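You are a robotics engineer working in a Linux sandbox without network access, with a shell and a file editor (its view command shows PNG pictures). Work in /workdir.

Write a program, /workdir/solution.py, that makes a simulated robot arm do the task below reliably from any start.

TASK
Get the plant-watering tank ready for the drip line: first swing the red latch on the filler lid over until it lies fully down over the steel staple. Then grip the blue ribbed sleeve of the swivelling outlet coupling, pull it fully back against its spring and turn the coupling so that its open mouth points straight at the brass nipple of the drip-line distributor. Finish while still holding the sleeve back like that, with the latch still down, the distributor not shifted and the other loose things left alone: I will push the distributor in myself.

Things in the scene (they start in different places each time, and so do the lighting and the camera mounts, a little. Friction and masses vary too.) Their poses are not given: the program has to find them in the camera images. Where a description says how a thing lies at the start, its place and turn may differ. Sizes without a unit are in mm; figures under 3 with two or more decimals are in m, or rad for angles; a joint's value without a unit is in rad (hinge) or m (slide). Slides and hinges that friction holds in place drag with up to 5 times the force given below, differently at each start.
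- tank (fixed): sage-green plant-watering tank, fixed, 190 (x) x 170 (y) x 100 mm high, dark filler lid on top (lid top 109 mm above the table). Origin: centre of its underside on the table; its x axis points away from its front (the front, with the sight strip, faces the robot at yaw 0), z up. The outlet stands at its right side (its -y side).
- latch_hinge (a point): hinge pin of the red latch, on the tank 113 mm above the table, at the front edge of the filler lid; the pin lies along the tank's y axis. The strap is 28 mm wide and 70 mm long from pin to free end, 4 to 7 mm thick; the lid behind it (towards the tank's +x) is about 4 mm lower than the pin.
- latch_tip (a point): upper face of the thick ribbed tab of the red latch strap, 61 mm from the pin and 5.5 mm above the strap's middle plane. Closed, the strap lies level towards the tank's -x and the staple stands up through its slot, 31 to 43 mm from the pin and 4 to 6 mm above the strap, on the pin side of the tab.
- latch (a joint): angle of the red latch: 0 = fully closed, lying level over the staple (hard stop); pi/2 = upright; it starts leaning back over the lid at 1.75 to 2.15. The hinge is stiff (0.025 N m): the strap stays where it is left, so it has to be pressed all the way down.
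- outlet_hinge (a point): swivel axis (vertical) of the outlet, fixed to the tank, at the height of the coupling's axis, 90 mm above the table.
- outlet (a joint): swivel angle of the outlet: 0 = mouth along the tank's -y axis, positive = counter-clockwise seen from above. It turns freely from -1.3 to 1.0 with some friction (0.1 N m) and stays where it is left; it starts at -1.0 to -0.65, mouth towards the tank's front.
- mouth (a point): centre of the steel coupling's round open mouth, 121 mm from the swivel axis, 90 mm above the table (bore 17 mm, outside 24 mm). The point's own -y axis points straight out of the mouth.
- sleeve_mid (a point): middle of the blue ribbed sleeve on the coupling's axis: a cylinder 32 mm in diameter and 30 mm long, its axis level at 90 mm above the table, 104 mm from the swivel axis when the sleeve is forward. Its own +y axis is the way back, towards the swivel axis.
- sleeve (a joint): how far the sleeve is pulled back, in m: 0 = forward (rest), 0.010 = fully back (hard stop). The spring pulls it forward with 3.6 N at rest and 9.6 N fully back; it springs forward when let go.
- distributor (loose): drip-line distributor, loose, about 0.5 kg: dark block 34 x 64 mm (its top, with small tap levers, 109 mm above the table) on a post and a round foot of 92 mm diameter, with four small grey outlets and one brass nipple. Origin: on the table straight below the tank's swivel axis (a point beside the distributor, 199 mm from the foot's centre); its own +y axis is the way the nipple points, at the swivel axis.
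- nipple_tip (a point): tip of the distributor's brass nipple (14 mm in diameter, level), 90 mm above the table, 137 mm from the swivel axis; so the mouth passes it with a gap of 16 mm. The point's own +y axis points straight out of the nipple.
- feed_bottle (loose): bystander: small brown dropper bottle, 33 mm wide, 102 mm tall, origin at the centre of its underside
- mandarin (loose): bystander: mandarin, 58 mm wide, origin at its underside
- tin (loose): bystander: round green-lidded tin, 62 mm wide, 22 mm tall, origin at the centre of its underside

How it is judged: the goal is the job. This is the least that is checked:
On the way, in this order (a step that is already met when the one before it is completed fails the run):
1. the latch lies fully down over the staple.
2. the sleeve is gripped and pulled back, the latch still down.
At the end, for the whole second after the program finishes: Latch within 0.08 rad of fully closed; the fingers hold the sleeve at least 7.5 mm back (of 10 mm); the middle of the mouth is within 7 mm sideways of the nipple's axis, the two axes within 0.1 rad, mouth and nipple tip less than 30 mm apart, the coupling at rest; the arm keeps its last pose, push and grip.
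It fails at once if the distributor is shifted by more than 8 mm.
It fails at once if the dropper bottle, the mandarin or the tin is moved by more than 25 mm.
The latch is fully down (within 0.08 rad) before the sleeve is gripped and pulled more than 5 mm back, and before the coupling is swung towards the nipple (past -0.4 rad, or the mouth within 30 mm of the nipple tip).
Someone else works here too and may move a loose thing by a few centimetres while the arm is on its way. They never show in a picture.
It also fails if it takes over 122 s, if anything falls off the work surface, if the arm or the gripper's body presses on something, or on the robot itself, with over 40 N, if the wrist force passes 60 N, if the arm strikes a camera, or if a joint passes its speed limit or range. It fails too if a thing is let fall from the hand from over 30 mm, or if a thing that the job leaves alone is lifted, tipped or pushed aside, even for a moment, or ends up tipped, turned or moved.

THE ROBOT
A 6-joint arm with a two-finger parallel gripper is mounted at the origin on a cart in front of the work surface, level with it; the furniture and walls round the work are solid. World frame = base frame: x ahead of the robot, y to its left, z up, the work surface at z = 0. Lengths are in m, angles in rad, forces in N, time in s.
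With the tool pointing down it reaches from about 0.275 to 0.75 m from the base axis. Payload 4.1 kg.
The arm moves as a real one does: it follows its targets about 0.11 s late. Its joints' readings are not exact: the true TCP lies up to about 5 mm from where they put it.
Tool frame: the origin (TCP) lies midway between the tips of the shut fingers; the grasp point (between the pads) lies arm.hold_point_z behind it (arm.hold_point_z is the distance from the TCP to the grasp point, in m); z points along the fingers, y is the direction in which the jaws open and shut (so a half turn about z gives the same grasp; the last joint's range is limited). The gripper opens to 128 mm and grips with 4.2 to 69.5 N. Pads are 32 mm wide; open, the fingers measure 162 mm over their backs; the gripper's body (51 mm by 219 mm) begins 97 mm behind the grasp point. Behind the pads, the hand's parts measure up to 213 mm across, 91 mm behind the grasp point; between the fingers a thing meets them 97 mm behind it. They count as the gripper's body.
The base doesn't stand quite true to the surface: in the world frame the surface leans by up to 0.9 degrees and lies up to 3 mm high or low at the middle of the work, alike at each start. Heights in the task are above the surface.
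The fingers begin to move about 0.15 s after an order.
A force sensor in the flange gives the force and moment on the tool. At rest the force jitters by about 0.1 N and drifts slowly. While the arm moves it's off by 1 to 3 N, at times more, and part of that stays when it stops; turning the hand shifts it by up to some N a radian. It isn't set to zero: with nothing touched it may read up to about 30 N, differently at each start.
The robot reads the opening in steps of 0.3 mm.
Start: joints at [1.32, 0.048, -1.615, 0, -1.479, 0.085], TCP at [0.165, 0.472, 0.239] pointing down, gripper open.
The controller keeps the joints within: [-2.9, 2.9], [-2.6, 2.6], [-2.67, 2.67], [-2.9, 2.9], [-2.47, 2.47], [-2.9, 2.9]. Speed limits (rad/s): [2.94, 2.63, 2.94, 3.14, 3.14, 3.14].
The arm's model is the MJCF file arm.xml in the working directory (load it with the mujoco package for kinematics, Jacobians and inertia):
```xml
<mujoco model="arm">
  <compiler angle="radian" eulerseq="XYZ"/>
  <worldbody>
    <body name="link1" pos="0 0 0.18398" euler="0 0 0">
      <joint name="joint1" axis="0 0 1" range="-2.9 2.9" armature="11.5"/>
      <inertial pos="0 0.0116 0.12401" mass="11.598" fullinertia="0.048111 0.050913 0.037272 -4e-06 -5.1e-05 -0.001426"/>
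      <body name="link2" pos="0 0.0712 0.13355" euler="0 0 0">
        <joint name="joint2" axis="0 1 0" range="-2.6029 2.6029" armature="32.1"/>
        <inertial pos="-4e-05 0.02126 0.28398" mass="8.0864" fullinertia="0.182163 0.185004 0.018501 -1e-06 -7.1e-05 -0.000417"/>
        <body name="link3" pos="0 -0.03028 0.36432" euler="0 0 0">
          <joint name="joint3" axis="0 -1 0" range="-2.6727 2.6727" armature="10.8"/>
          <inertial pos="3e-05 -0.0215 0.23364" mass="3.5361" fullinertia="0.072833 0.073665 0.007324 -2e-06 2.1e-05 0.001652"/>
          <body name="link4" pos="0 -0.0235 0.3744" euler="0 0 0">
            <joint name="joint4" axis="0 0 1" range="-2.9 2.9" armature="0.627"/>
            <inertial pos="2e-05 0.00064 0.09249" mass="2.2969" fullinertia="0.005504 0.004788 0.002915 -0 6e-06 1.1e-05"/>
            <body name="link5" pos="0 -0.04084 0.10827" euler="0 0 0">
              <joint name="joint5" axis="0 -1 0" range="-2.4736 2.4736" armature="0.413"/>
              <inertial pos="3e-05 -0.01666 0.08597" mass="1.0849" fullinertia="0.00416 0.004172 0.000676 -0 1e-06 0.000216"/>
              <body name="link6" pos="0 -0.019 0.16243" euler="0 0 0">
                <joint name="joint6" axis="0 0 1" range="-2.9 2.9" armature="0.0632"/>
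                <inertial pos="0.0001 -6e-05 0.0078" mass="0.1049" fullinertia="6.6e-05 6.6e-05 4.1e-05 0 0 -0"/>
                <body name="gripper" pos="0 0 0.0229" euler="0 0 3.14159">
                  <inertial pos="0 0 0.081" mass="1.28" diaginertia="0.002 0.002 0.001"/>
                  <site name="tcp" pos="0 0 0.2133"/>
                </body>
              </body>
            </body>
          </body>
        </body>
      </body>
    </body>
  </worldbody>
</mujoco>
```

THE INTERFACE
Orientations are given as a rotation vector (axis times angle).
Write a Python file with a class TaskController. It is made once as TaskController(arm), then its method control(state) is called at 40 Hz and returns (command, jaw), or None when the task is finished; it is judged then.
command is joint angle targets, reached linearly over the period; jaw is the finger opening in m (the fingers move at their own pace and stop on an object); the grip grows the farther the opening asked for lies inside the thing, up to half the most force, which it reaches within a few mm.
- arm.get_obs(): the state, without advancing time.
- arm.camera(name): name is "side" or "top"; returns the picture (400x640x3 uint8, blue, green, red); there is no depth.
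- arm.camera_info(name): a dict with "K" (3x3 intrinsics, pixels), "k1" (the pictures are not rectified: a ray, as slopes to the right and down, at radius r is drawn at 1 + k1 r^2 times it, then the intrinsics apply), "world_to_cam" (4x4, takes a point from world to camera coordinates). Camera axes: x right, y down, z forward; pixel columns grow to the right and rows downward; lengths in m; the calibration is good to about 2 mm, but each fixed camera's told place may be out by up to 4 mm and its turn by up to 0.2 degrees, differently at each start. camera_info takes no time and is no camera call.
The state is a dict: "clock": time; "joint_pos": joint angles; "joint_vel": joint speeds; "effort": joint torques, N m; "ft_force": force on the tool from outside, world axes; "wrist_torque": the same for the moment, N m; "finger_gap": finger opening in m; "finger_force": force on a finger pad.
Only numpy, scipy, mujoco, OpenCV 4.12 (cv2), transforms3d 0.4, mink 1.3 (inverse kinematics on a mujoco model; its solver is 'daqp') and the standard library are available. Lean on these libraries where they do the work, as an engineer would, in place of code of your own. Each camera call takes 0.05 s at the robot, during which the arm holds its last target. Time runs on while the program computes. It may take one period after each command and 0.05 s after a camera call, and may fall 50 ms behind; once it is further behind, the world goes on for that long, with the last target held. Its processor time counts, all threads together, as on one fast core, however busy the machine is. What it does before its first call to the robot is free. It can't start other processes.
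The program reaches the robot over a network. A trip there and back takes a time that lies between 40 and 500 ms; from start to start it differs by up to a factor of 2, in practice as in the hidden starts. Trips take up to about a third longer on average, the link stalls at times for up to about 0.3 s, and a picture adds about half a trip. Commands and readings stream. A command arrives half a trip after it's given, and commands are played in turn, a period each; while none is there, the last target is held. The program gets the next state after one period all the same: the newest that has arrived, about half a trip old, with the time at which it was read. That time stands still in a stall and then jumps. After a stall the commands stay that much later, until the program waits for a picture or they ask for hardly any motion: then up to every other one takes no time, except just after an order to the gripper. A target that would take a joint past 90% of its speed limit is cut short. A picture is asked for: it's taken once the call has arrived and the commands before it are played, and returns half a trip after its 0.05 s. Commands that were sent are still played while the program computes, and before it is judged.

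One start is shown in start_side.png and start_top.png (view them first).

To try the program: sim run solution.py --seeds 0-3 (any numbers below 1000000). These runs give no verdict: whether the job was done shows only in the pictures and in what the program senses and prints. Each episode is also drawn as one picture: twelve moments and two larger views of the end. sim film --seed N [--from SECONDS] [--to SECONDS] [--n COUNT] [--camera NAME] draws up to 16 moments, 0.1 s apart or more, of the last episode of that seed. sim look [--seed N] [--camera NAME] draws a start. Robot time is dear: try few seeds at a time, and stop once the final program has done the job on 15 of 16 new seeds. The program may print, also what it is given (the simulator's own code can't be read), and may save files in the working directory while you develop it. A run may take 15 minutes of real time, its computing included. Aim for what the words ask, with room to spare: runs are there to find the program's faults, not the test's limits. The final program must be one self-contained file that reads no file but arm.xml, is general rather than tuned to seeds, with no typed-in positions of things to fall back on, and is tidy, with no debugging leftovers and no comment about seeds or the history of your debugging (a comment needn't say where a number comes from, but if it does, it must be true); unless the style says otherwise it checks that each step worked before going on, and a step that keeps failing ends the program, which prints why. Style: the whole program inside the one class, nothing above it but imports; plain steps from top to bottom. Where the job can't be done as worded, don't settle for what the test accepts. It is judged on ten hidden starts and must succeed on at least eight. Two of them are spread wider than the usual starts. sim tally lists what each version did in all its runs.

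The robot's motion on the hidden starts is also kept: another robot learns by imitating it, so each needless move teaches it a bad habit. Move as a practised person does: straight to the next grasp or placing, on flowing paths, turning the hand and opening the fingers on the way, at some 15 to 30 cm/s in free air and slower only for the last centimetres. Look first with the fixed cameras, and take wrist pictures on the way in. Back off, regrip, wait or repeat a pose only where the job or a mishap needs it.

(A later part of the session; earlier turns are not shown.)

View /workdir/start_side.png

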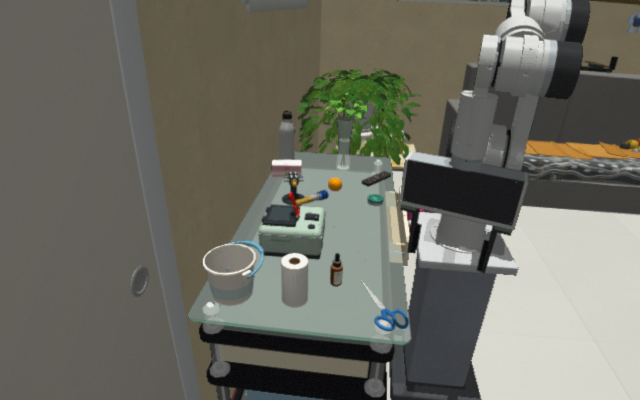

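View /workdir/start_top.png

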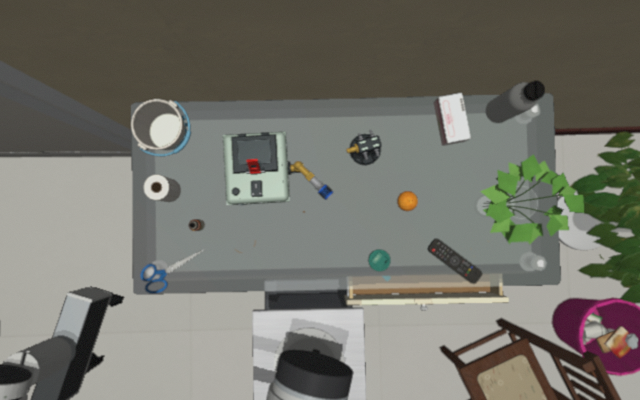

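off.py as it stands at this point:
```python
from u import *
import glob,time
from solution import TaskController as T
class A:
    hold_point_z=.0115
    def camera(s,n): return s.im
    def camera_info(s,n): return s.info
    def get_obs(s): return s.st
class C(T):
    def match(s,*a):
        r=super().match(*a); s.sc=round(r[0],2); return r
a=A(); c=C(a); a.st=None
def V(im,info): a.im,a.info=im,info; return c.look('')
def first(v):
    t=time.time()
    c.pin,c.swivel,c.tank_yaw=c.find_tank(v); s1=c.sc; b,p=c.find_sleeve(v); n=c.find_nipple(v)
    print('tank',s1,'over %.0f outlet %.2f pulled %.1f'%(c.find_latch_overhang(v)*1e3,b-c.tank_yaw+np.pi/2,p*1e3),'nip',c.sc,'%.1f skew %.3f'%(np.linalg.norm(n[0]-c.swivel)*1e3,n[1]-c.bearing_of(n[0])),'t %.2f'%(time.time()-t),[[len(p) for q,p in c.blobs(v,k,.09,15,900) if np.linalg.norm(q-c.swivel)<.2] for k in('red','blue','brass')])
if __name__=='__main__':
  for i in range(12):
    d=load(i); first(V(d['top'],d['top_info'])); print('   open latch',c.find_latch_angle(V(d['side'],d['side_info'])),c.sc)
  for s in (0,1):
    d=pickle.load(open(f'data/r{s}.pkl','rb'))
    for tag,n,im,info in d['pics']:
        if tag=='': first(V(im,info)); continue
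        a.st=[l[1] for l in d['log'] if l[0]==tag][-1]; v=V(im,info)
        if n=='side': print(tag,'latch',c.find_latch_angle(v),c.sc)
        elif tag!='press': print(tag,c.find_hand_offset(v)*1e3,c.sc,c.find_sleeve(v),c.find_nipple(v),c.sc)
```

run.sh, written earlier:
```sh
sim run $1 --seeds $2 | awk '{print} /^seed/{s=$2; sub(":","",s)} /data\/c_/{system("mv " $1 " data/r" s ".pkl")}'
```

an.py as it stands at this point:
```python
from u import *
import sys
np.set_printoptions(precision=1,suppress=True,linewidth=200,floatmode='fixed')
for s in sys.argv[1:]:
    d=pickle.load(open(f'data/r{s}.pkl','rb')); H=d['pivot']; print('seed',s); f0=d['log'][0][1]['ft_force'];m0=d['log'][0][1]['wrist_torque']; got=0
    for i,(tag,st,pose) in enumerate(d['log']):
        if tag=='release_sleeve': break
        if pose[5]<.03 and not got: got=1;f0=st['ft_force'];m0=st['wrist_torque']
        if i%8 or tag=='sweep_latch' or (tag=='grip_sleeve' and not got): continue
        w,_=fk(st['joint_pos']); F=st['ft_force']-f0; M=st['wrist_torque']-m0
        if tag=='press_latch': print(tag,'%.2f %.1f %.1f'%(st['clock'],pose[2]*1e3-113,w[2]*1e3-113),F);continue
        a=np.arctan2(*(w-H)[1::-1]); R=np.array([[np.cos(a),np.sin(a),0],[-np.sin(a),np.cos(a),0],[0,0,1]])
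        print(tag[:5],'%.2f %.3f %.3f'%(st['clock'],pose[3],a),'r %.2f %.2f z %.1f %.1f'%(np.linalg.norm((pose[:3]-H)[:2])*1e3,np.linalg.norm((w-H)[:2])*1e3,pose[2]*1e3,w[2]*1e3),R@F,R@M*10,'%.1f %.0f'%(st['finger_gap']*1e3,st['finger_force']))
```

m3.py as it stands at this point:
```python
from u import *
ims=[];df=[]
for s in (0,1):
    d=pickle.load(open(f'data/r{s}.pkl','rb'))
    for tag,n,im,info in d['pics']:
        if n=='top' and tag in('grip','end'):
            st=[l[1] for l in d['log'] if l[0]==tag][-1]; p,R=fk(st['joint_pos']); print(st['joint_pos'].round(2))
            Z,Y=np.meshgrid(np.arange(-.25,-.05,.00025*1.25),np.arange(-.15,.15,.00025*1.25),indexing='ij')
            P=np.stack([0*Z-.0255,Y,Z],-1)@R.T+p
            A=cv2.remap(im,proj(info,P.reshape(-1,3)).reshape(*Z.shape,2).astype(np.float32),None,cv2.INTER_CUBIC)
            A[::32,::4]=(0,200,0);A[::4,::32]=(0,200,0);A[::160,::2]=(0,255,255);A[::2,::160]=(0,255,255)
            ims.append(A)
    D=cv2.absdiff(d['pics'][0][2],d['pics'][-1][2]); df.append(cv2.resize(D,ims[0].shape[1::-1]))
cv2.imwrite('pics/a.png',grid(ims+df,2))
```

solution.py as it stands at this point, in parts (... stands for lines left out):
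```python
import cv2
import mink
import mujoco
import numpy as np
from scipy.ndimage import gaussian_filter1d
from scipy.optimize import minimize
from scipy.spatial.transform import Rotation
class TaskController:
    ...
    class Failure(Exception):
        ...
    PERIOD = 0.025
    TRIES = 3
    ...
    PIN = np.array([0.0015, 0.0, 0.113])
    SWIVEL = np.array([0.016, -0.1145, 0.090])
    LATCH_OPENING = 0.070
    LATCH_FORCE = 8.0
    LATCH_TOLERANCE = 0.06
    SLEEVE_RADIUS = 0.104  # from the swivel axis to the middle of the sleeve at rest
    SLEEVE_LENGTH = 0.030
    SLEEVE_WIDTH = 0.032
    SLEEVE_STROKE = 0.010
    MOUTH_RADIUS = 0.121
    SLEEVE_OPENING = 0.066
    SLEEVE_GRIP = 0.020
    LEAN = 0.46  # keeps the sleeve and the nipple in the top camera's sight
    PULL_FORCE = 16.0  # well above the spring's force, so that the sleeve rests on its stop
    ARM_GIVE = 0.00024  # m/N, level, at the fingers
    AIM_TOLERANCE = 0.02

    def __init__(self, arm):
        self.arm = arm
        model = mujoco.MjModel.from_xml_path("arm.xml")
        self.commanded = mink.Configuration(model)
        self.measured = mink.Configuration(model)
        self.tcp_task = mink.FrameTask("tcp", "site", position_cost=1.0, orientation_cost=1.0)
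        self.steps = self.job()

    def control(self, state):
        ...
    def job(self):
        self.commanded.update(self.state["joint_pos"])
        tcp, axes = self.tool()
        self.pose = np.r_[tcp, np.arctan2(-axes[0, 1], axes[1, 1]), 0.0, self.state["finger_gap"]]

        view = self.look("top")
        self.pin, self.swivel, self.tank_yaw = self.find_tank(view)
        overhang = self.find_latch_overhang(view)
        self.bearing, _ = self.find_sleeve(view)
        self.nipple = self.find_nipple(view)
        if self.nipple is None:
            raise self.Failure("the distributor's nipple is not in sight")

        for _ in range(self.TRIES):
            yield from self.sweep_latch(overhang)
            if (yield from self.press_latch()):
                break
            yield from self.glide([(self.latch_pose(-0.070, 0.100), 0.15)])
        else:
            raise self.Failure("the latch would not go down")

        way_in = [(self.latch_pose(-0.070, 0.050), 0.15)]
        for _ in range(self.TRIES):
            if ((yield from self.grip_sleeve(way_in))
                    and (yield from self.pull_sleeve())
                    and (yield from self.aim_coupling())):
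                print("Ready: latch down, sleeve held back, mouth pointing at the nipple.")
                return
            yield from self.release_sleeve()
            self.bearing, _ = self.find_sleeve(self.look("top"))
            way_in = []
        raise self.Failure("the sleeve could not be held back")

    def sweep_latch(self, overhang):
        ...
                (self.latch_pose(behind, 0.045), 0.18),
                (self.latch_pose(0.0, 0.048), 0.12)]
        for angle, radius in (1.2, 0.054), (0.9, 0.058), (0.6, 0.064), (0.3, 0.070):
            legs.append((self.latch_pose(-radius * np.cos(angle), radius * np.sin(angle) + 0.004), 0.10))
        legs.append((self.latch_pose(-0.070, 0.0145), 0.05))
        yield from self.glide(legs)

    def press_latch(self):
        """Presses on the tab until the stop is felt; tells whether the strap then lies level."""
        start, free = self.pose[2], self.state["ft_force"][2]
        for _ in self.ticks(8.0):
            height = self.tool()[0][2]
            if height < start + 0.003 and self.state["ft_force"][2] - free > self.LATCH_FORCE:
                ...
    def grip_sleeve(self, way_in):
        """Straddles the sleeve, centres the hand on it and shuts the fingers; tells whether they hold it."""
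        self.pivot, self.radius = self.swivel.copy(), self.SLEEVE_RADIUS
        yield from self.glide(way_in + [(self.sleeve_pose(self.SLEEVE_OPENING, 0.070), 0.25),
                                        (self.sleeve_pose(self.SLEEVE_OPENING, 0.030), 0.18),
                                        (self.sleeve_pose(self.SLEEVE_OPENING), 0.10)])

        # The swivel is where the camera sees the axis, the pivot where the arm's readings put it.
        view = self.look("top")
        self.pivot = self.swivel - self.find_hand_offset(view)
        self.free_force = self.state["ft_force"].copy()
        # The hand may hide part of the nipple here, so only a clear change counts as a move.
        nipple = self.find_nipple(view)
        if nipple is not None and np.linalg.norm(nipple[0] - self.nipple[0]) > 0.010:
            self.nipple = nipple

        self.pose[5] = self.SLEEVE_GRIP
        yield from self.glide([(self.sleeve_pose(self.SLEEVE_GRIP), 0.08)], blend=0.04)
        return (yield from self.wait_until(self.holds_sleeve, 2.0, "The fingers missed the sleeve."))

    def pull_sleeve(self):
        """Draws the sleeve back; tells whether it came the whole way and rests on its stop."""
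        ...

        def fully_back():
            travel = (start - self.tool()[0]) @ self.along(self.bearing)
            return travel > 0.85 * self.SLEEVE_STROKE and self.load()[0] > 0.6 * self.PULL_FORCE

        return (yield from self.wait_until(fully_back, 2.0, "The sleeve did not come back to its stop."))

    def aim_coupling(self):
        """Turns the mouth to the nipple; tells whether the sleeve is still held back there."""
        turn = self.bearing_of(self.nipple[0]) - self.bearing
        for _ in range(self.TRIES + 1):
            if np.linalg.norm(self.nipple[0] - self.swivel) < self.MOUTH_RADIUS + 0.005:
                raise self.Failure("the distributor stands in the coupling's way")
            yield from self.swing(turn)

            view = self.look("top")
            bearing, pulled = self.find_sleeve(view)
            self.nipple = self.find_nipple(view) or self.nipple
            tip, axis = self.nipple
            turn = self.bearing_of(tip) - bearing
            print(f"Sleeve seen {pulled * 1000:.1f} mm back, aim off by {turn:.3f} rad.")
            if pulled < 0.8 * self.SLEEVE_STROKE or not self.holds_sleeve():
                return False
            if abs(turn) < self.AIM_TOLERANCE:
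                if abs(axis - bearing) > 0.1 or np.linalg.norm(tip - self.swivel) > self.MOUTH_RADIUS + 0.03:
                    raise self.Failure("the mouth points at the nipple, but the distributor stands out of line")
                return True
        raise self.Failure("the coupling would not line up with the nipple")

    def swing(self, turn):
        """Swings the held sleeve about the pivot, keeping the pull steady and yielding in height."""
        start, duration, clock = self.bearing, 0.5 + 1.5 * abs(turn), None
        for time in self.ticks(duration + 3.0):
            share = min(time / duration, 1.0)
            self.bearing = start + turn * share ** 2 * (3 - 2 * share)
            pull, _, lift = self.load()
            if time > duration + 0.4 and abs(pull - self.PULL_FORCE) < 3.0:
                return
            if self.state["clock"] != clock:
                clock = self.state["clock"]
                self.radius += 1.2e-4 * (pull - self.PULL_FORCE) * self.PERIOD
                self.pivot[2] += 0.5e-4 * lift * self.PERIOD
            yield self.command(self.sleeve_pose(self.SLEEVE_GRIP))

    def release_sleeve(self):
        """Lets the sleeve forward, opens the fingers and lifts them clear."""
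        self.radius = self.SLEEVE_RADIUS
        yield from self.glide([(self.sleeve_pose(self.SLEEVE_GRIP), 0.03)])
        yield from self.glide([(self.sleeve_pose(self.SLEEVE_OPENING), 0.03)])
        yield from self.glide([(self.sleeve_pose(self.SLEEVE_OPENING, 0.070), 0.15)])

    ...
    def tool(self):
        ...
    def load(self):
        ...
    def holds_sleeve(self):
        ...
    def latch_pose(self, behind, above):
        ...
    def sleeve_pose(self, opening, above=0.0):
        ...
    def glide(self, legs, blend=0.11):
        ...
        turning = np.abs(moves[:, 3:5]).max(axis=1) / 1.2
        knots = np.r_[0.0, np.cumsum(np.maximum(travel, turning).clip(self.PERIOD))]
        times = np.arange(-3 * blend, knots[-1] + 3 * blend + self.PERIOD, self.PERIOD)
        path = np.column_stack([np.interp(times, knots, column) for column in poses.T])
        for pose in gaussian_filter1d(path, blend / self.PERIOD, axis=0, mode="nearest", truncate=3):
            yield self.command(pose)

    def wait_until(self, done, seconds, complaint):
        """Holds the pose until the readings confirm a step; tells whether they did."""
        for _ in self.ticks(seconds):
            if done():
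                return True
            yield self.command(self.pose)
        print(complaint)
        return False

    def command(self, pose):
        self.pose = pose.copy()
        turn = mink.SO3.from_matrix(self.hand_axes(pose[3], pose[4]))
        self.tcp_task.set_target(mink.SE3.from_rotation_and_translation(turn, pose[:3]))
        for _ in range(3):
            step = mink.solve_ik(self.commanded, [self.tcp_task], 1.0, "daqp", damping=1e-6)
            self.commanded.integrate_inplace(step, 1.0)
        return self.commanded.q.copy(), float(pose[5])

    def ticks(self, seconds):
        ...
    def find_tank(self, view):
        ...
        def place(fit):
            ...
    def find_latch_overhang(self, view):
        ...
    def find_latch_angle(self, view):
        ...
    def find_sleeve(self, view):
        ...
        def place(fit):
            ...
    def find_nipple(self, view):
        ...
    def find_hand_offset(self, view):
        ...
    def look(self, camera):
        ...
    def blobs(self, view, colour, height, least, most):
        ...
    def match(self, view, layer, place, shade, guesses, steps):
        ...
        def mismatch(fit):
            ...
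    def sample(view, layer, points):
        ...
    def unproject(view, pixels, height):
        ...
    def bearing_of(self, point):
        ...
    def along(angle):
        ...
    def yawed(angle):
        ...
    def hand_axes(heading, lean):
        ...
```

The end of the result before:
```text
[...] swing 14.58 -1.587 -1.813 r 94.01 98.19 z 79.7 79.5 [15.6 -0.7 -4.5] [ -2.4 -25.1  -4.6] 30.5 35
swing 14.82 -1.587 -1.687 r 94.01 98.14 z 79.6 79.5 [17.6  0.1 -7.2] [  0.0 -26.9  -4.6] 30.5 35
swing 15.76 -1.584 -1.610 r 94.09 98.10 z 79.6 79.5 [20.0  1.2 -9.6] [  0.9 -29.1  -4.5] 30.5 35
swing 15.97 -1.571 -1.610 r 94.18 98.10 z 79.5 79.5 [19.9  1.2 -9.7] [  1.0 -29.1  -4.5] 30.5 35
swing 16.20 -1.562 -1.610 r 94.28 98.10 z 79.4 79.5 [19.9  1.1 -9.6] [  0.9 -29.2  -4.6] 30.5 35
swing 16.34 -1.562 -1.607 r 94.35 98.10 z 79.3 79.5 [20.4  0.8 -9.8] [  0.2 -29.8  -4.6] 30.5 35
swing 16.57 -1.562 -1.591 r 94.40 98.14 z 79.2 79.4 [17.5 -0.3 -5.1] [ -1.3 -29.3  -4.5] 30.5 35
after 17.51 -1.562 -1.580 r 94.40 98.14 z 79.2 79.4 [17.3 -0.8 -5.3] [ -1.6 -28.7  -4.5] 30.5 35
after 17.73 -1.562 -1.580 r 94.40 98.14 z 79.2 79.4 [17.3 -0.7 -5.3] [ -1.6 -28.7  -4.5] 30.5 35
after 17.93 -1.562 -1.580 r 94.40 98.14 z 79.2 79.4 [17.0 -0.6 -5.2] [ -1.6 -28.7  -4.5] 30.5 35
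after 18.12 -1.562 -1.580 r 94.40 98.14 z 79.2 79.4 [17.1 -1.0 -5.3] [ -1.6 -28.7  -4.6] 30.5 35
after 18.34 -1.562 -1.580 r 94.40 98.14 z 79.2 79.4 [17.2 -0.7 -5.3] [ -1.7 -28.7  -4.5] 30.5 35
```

```bash
cd /workdir; python - <<'E'
s=open('solution.py').read()
def rep(a,b):
    global s
    assert s.count(a)==1,a
    s=s.replace(a,b)
a=s.index('        self.pose[5] = self.SLEEVE_GRIP'); b=s.index('    def aim_coupling')
s=s[:a]+'''        yield from self.glide([(self.sleeve_pose(self.SLEEVE_OPENING), 0.08)], blend=0.04)
        for _ in self.ticks(2.5):
            if self.holds_sleeve():
                return True
            yield self.command(self.sleeve_pose(self.SLEEVE_GRIP))
        print("The fingers missed the sleeve.")
        return False

    def pull_sleeve(self):
        """Draws the sleeve back; tells whether it came the whole way against its spring."""
        start = self.tool()[0]
        self.radius -= self.SLEEVE_STROKE + self.PULL_FORCE * self.ARM_GIVE
        yield from self.glide([(self.sleeve_pose(self.SLEEVE_GRIP), 0.03)], blend=0.06)
        for time in self.ticks(4.0):
            travel = (start - self.tool()[0]) @ self.along(self.bearing)
            if travel > 0.85 * self.SLEEVE_STROKE and self.load()[0] > 0.6 * self.PULL_FORCE:
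                return True
            if time > 0.6:
                self.comply()
            yield self.command(self.sleeve_pose(self.SLEEVE_GRIP))
        print("The sleeve did not come back to its stop.")
        return False

'''+s[b:]
rep("turn = self.bearing_of(self.nipple[0]) - self.bearing\n","turn = self.bearing_of(self.nipple[0]) - self.bearing\n        turn += np.sign(turn) * self.SWING_LAG\n")
a=s.index('    def swing'); b=s.index('    def release_sleeve')
s=s[:a]+'''    def swing(self, turn):
        """Swings the held sleeve about the pivot and lets the pull settle."""
        start, duration = self.bearing, 0.5 + 1.5 * abs(turn)
        for time in self.ticks(duration + 3.0):
            if time > duration + 0.3 and abs(self.load()[0] - self.PULL_FORCE) < 4.0:
                return
            share = min(time / duration, 1.0)
            self.bearing = start + turn * share ** 2 * (3 - 2 * share)
            self.comply()
            yield self.command(self.sleeve_pose(self.SLEEVE_GRIP))

'''+s[b:]
a=s.index('    def wait_until'); b=s.index('    def command')
s=s[:a]+'''    def comply(self):
        """Trims the pull towards its set force and yields in height, gently since readings are late."""
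        if self.state["clock"] > self.last_felt:
            self.last_felt = self.state["clock"]
            pull, _, lift = self.load()
            self.radius += 1.2e-4 * (pull - self.PULL_FORCE) * self.PERIOD
            self.pivot[2] += 0.5e-4 * lift * self.PERIOD

'''+s[b:]
rep("        self.steps = self.job()","        self.last_felt = 0.0\n        self.steps = self.job()")
rep("0.00024  # m/N, level, at the fingers\n    AIM_TOLERANCE = 0.02\n","0.00028  # m/N, level, at the fingers\n    SWING_LAG = 0.014  # the swivel's friction holds the arm back by about this angle\n    AIM_TOLERANCE = 0.025\n")
open('solution.py','w').write(s)
E
cat solution.py wrap.txt > dev.py; bash run.sh dev.py 1,5,9,11; python an.py 1 11 | grep -v press
cat > ends.py <<'E'
from off import *
import sys
ims=[];df=[]
for s in sys.argv[1:]:
    d=pickle.load(open(f'data/r{s}.pkl','rb')); P=d['pics']; print(s,end=' '); v0=V(*P[0][2:]); first(v0); n0=c.find_nipple(v0)
    v=V(*P[-1][2:]); b,p=c.find_sleeve(v); n=c.find_nipple(v); st=d['log'][-1][1]
    zc=[fk(l[1]['joint_pos'])[0][2] for l in d['log'] if l[0]=='press_latch'][-1]
    print('    END goal %.2f pulled %.1f side %.1f mm, nipple shift %.1f, latch %.3f, pull %.1f, contact z %.1f'%(b-c.tank_yaw+np.pi/2,p*1e3,(c.bearing_of(n[0])-b)*121,np.linalg.norm(n[0]-n0[0])*1e3,c.find_latch_angle(V(*P[-2][2:])),(st['ft_force']-d['f0'])@c.along(b),zc*1e3-113))
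    for k,pt in((-1,n[0]),(-2,c.pin)):
        q=proj(P[k][3],pt)[0]-[0,18*(k==-2)]
        ims.append(cv2.resize(cv2.getRectSubPix(P[k][2],(76,76),tuple(map(float,q.round()))),None,fx=5,fy=5,interpolation=cv2.INTER_CUBIC))
    ims.append(cv2.resize(cv2.absdiff(P[0][2],P[-1][2])[60:320,120:500],(500,380)))
cv2.imwrite('pics/a.png',grid([np.hstack(ims[i:i+3]) for i in range(0,len(ims),3)],1 if len(ims)<13 else 2))
E
python ends.py 1 2 3 4 5 9 11
```

View /workdir/pics/a.png

```text
seed 1: ran (20.02 s, 0.1 s of it while the program computed)
  peaks (forces smoothed over 0.04 s; joint_speed as a share of its limit): {'wrist_N': 32.96, 'joint_speed': 0.37}
  printed:
    Latch pressed, seen at -0.05 rad.
    offset [-3.   8.8  0. ]
    Sleeve seen 9.6 mm back, aim off by -0.008 rad.
    Ready: latch down, sleeve held back, mouth pointing at the nipple.
    finished at 15.6583
    data/c_1799215790895753573.pkl
seed 5: ran (18.86 s, 0.12 s of it while the program computed)
  peaks (forces smoothed over 0.04 s; joint_speed as a share of its limit): {'wrist_N': 26.52, 'joint_speed': 0.25}
  printed:
    Latch pressed, seen at -0.09 rad.
    offset [-1.7  4.6  0. ]
    Sleeve seen 10.1 mm back, aim off by -0.012 rad.
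    Ready: latch down, sleeve held back, mouth pointing at the nipple.
    finished at 14.1917
    data/c_1799215792515627277.pkl
seed 9: ran (19.65 s, 0.17 s of it while the program computed)
  peaks (forces smoothed over 0.04 s; joint_speed as a share of its limit): {'wrist_N': 41.99, 'joint_speed': 0.33}
  printed:
    Latch pressed, seen at -0.08 rad.
    offset [4.6 5.8 0. ]
    Sleeve seen 10.1 mm back, aim off by -0.013 rad.
    Ready: latch down, sleeve held back, mouth pointing at the nipple.
    finished at 15.2917
    data/c_1799215793665995908.pkl
seed 11: ran (21.56 s, 0.16 s of it while the program computed)
  peaks (forces smoothed over 0.04 s; joint_speed as a share of its limit): {'wrist_N': 31.41, 'joint_speed': 0.3}
  printed:
    Latch pressed, seen at 0.00 rad.
    offset [-5.3  3.1  0. ]
    Sleeve seen 10.7 mm back, aim off by -0.010 rad.
    Ready: latch down, sleeve held back, mouth pointing at the nipple.
    finished at 16.8417
    data/c_1799215794145571490.pkl
seed 1 drawn, picture: /workdir/pics/film_22_1.png
seed 5 drawn, picture: /workdir/pics/film_22_5.png
seed 9 drawn, picture: /workdir/pics/film_22_9.png
seed 11 drawn, picture: /workdir/pics/film_22_11.png
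4 run
seed 1
grip_ 10.49 -2.381 -2.460 r 109.11 105.48 z 79.7 79.8 [0.0 0.0 0.0] [0.0 0.0 0.0] 66.0 0
grip_ 10.68 -2.381 -2.458 r 109.11 105.68 z 79.7 79.8 [ 0.1 -0.1  0.2] [-0.3  0.2 -0.3] 66.0 0
grip_ 10.87 -2.381 -2.393 r 109.11 108.65 z 79.7 79.9 [-0.1 -0.2  0.2] [ 0.4 -0.2  0.3] 66.0 0
grip_ 11.12 -2.381 -2.377 r 109.11 109.41 z 79.7 79.5 [-0.7  0.0 -0.5] [-0.1 -0.1  0.0] 54.5 0
pull_ 11.31 -2.381 -2.380 r 109.10 109.36 z 79.7 79.4 [ 0.1  0.4 -0.7] [ 0.3 -1.0  1.1] 30.5 35
pull_ 11.51 -2.381 -2.380 r 106.90 109.35 z 79.7 79.4 [ 1.1  1.7 -3.5] [ 2.2 -0.5  2.0] 30.5 35
pull_ 11.70 -2.381 -2.380 r 101.01 109.33 z 79.7 79.5 [ 1.9  2.2 -4.5] [ 3.1 -0.7  2.4] 30.5 35
pull_ 11.89 -2.381 -2.380 r 95.55 109.29 z 79.7 79.5 [ 3.2  3.3 -5.6] [ 5.2 -2.7  3.3] 30.5 35
pull_ 12.11 -2.381 -2.380 r 94.63 105.05 z 79.7 79.6 [  5.9   1.7 -11.9] [ 2.5 -2.3  1.9] 30.5 35
pull_ 12.31 -2.381 -2.380 r 94.63 99.77 z 79.7 79.6 [ 8.9  1.4 -7.4] [  2.0 -11.4   1.7] 30.5 35
swing 12.51 -2.354 -2.385 r 94.75 99.21 z 79.6 79.7 [22.3  3.4 -4.2] [  7.3 -39.2   3.5] 30.5 35
swing 12.71 -2.280 -2.385 r 94.91 99.21 z 79.6 79.7 [22.8  3.5 -5.8] [  7.2 -38.6   3.6] 30.5 35
swing 12.85 -2.170 -2.384 r 95.03 99.24 z 79.5 79.7 [20.1  0.9 -5.3] [  2.3 -34.9   0.4] 30.5 35
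swing 13.05 -2.035 -2.350 r 95.09 99.23 z 79.5 79.6 [19.5 -2.7 -2.5] [ -2.8 -36.1  -4.3] 30.5 35
swing 13.31 -1.886 -2.239 r 95.10 99.16 z 79.5 79.5 [17.5 -1.7 -4.0] [ -2.9 -34.8  -4.4] 30.5 35
swing 13.51 -1.734 -2.116 r 95.12 99.07 z 79.4 79.5 [18.6 -1.5 -3.9] [ -2.8 -34.1  -4.4] 30.5 35
swing 13.69 -1.590 -1.987 r 95.14 98.97 z 79.4 79.4 [18.8 -0.3 -6.5] [ -2.5 -33.8  -4.2] 30.5 35
swing 13.90 -1.465 -1.831 r 95.18 98.85 z 79.3 79.3 [19.1  0.3 -6.9] [ -2.2 -33.8  -4.2] 30.5 35
swing 14.07 -1.370 -1.707 r 95.24 98.76 z 79.2 79.3 [20.8  0.1 -7.8] [ -1.7 -33.8  -4.1] 30.5 35
swing 14.30 -1.315 -1.548 r 95.35 98.63 z 79.2 79.3 [ 21.3   1.4 -10.2] [ -1.1 -34.4  -4.1] 30.5 35
swing 14.51 -1.306 -1.450 r 95.47 98.53 z 79.0 79.4 [ 22.9   2.7 -15.2] [  1.1 -35.8  -4.4] 30.5 35
swing 14.71 -1.306 -1.368 r 95.66 98.47 z 78.9 79.3 [ 25.7   2.2 -11.8] [ -1.3 -41.9  -3.9] 30.5 35
swing 14.91 -1.306 -1.331 r 95.93 98.43 z 78.8 79.4 [ 26.8   2.3 -14.3] [ -0.0 -42.0  -3.8] 30.5 35
swing 15.10 -1.306 -1.326 r 96.18 98.45 z 78.6 79.4 [ 26.2   1.6 -12.9] [ -1.2 -40.1  -3.8] 30.5 35
swing 15.32 -1.306 -1.324 r 96.38 98.49 z 78.5 79.3 [ 23.2   1.6 -12.5] [ -2.1 -36.3  -3.9] 30.5 35
swing 15.50 -1.306 -1.323 r 96.50 98.51 z 78.4 79.3 [ 21.8   1.2 -11.6] [ -2.8 -33.3  -3.9] 30.5 35
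after 16.30 -1.306 -1.320 r 96.55 98.57 z 78.4 79.3 [17.6 -0.1 -7.6] [ -4.3 -29.4  -3.8] 30.5 35
after 16.51 -1.306 -1.320 r 96.55 98.56 z 78.4 79.3 [17.9 -0.1 -7.4] [ -4.4 -29.4  -3.8] 30.5 35
after 16.67 -1.306 -1.320 r 96.55 98.56 z 78.4 79.3 [17.7 -0.1 -7.6] [ -4.4 -29.4  -3.7] 30.5 35
after 16.90 -1.306 -1.320 r 96.55 98.56 z 78.4 79.3 [17.7  0.1 -7.4] [ -4.4 -29.5  -3.8] 30.5 35
after 17.10 -1.306 -1.320 r 96.55 98.56 z 78.4 79.3 [17.6 -0.1 -7.4] [ -4.4 -29.5  -3.8] 30.5 35
after 17.30 -1.306 -1.320 r 96.55 98.56 z 78.4 79.2 [17.4 -0.3 -7.5] [ -4.3 -29.4  -3.8] 30.5 35
seed 11
grip_ 11.35 -2.496 -2.547 r 109.11 111.55 z 79.7 79.9 [0.0 0.0 0.0] [0.0 0.0 0.0] 66.0 0
grip_ 11.61 -2.496 -2.547 r 109.11 111.57 z 79.7 79.9 [ 0.0  0.2 -0.2] [-0.0  0.0  0.0] 66.0 0
grip_ 11.81 -2.496 -2.509 r 109.11 109.70 z 79.7 79.9 [-0.5  0.0  1.0] [0.2 0.0 0.2] 66.0 0
grip_ 11.98 -2.496 -2.490 r 109.11 108.69 z 79.7 79.0 [-0.7 -0.5  0.3] [0.1 0.1 0.1] 65.8 0
pull_ 12.20 -2.496 -2.497 r 109.11 109.56 z 79.7 79.5 [ 0.8 -1.3 -3.4] [-1.4  1.9  0.6] 30.5 35
pull_ 12.41 -2.496 -2.497 r 108.05 109.57 z 79.7 79.5 [-0.3  1.0 -5.3] [2.7 5.3 2.5] 30.5 35
pull_ 12.58 -2.496 -2.497 r 102.51 109.54 z 79.7 79.5 [ 2.0  1.6 -5.6] [3.7 1.2 2.8] 30.5 35
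pull_ 12.81 -2.496 -2.498 r 96.64 109.52 z 79.7 79.5 [ 3.2  1.9 -5.8] [ 4.1 -1.2  2.7] 30.5 35
pull_ 12.99 -2.496 -2.498 r 94.63 108.11 z 79.7 79.7 [  5.0   1.3 -12.1] [3.0 1.1 1.9] 30.5 35
pull_ 13.22 -2.496 -2.498 r 94.63 102.03 z 79.7 79.7 [ 8.7  0.2 -7.4] [ 1.9 -9.0  1.3] 30.5 35
swing 13.41 -2.488 -2.504 r 94.68 99.40 z 79.6 79.8 [ 22.1   3.8 -10.8] [  9.1 -34.2   3.2] 30.5 35
swing 13.57 -2.429 -2.506 r 94.77 99.41 z 79.6 79.8 [22.6  3.0 -8.7] [  8.3 -36.9   2.7] 30.5 35
swing 13.81 -2.326 -2.506 r 94.93 99.41 z 79.5 79.8 [22.8  3.0 -8.8] [  8.1 -36.8   2.8] 30.5 35
swing 14.00 -2.198 -2.492 r 95.02 99.43 z 79.4 79.7 [20.2 -0.5 -4.8] [  1.4 -35.8  -2.7] 30.5 35
swing 14.20 -2.062 -2.429 r 95.09 99.38 z 79.4 79.7 [21.0 -0.6 -4.4] [  1.3 -36.0  -2.8] 30.5 35
swing 14.42 -1.934 -2.313 r 95.15 99.29 z 79.3 79.6 [20.6 -0.4 -5.7] [  2.6 -35.6  -3.0] 30.5 35
swing 14.58 -1.833 -2.206 r 95.25 99.22 z 79.3 79.5 [21.8  1.0 -6.5] [  3.8 -36.0  -3.0] 30.5 35
swing 14.82 -1.776 -2.049 r 95.35 99.16 z 79.2 79.5 [21.9  1.6 -9.4] [  5.6 -37.2  -3.0] 30.5 35
swing 14.96 -1.769 -1.961 r 95.46 99.13 z 79.1 79.4 [ 23.1   4.0 -10.0] [  7.1 -37.8  -2.9] 30.5 35
swing 15.18 -1.769 -1.860 r 95.67 99.14 z 79.0 79.4 [ 24.5   2.7 -10.3] [  6.7 -38.7  -3.0] 30.5 35
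swing 15.39 -1.769 -1.800 r 95.89 99.14 z 78.9 79.4 [ 25.6   3.3 -14.3] [  8.7 -38.5  -3.0] 30.5 35
swing 15.62 -1.769 -1.788 r 96.13 99.13 z 78.8 79.4 [ 26.1   3.5 -14.3] [  7.8 -38.7  -3.1] 30.5 35
swing 15.82 -1.769 -1.786 r 96.37 99.13 z 78.6 79.4 [ 26.9   3.6 -14.5] [  7.2 -39.2  -3.1] 30.5 35
swing 16.00 -1.769 -1.785 r 96.63 99.13 z 78.5 79.4 [ 26.8   3.4 -14.6] [  6.7 -39.6  -3.0] 30.5 35
swing 16.20 -1.769 -1.784 r 96.87 99.14 z 78.3 79.4 [ 26.6   3.3 -13.5] [  6.3 -39.6  -3.1] 30.5 35
swing 16.42 -1.769 -1.782 r 97.08 99.18 z 78.2 79.3 [ 23.5   2.4 -11.3] [  5.0 -36.7  -3.1] 30.5 35
swing 16.57 -1.769 -1.781 r 97.23 99.19 z 78.1 79.3 [ 22.6   2.3 -10.0] [  4.2 -35.4  -3.1] 30.5 35
swing 16.77 -1.769 -1.779 r 97.32 99.22 z 78.1 79.3 [20.9  1.6 -8.0] [  3.3 -33.7  -3.1] 30.5 35
after 17.70 -1.769 -1.777 r 97.35 99.25 z 78.0 79.2 [18.8  0.9 -5.1] [  1.7 -31.6  -3.0] 30.5 35
after 17.92 -1.769 -1.777 r 97.35 99.25 z 78.0 79.2 [18.5  0.8 -5.1] [  1.7 -31.6  -3.0] 30.5 35
after 18.08 -1.769 -1.777 r 97.35 99.25 z 78.0 79.2 [18.5  0.9 -5.1] [  1.7 -31.6  -3.1] 30.5 35
after 18.30 -1.769 -1.777 r 97.35 99.25 z 78.0 79.2 [18.4  0.9 -5.1] [  1.7 -31.6  -3.0] 30.5 35
after 18.46 -1.769 -1.777 r 97.35 99.25 z 78.0 79.2 [18.4  0.9 -5.2] [  1.7 -31.7  -3.0] 30.5 35
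after 18.68 -1.769 -1.777 r 97.35 99.25 z 78.0 79.2 [18.3  0.9 -5.2] [  1.7 -31.6  -3.0] 30.5 35
1 tank 0.97 over 31 outlet -0.99 pulled -1.5 nip 0.86 137.3 skew -0.001 t 0.08 [[178], [108], [90, 220, 209]]
    END goal 0.08 pulled 9.6 side -1.1 mm, nipple shift 0.1, latch -0.014, pull 17.7, contact z 10.4
2 tank 0.95 over 24 outlet -0.78 pulled -0.7 nip 0.9 136.7 skew -0.002 t 0.08 [[121], [104], [141, 202, 77]]
    END goal -0.13 pulled 10.0 side 1.1 mm, nipple shift 0.3, latch 0.008, pull 13.9, contact z 11.1
3 tank 0.94 over 35 outlet -0.96 pulled -1.4 nip 0.84 137.5 skew 0.016 t 0.08 [[164], [106], [197, 76, 197]]
    END goal -0.06 pulled 9.7 side -0.5 mm, nipple shift 0.1, latch -0.031, pull 17.3, contact z 11.2
4 tank 0.96 over 39 outlet -0.81 pulled -0.6 nip 0.86 136.6 skew 0.016 t 0.07 [[185], [113], [216, 208, 80]]
    END goal -0.07 pulled 10.3 side 1.4 mm, nipple shift 0.0, latch -0.013, pull 17.4, contact z 10.9
5 tank 0.96 over 19 outlet -0.65 pulled -0.4 nip 0.88 136.7 skew -0.001 t 0.08 [[113], [105], [129, 211, 80]]
    END goal -0.11 pulled 10.2 side -1.7 mm, nipple shift 0.0, latch -0.058, pull 21.3, contact z 10.8
9 tank 0.93 over 18 outlet -0.83 pulled -0.5 nip 0.85 137.5 skew -0.003 t 0.08 [[87], [105], [82, 215, 111]]
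    END goal 0.38 pulled 10.0 side -2.1 mm, nipple shift 0.1, latch -0.014, pull 14.1, contact z 10.0
11 tank 0.95 over 41 outlet -0.78 pulled 0.6 nip 0.82 136.5 skew -0.017 t 0.07 [[172], [114], [201, 217, 82]]
    END goal -0.06 pulled 10.7 side -1.0 mm, nipple shift 0.6, latch 0.029, pull 17.9, contact z 9.7
```

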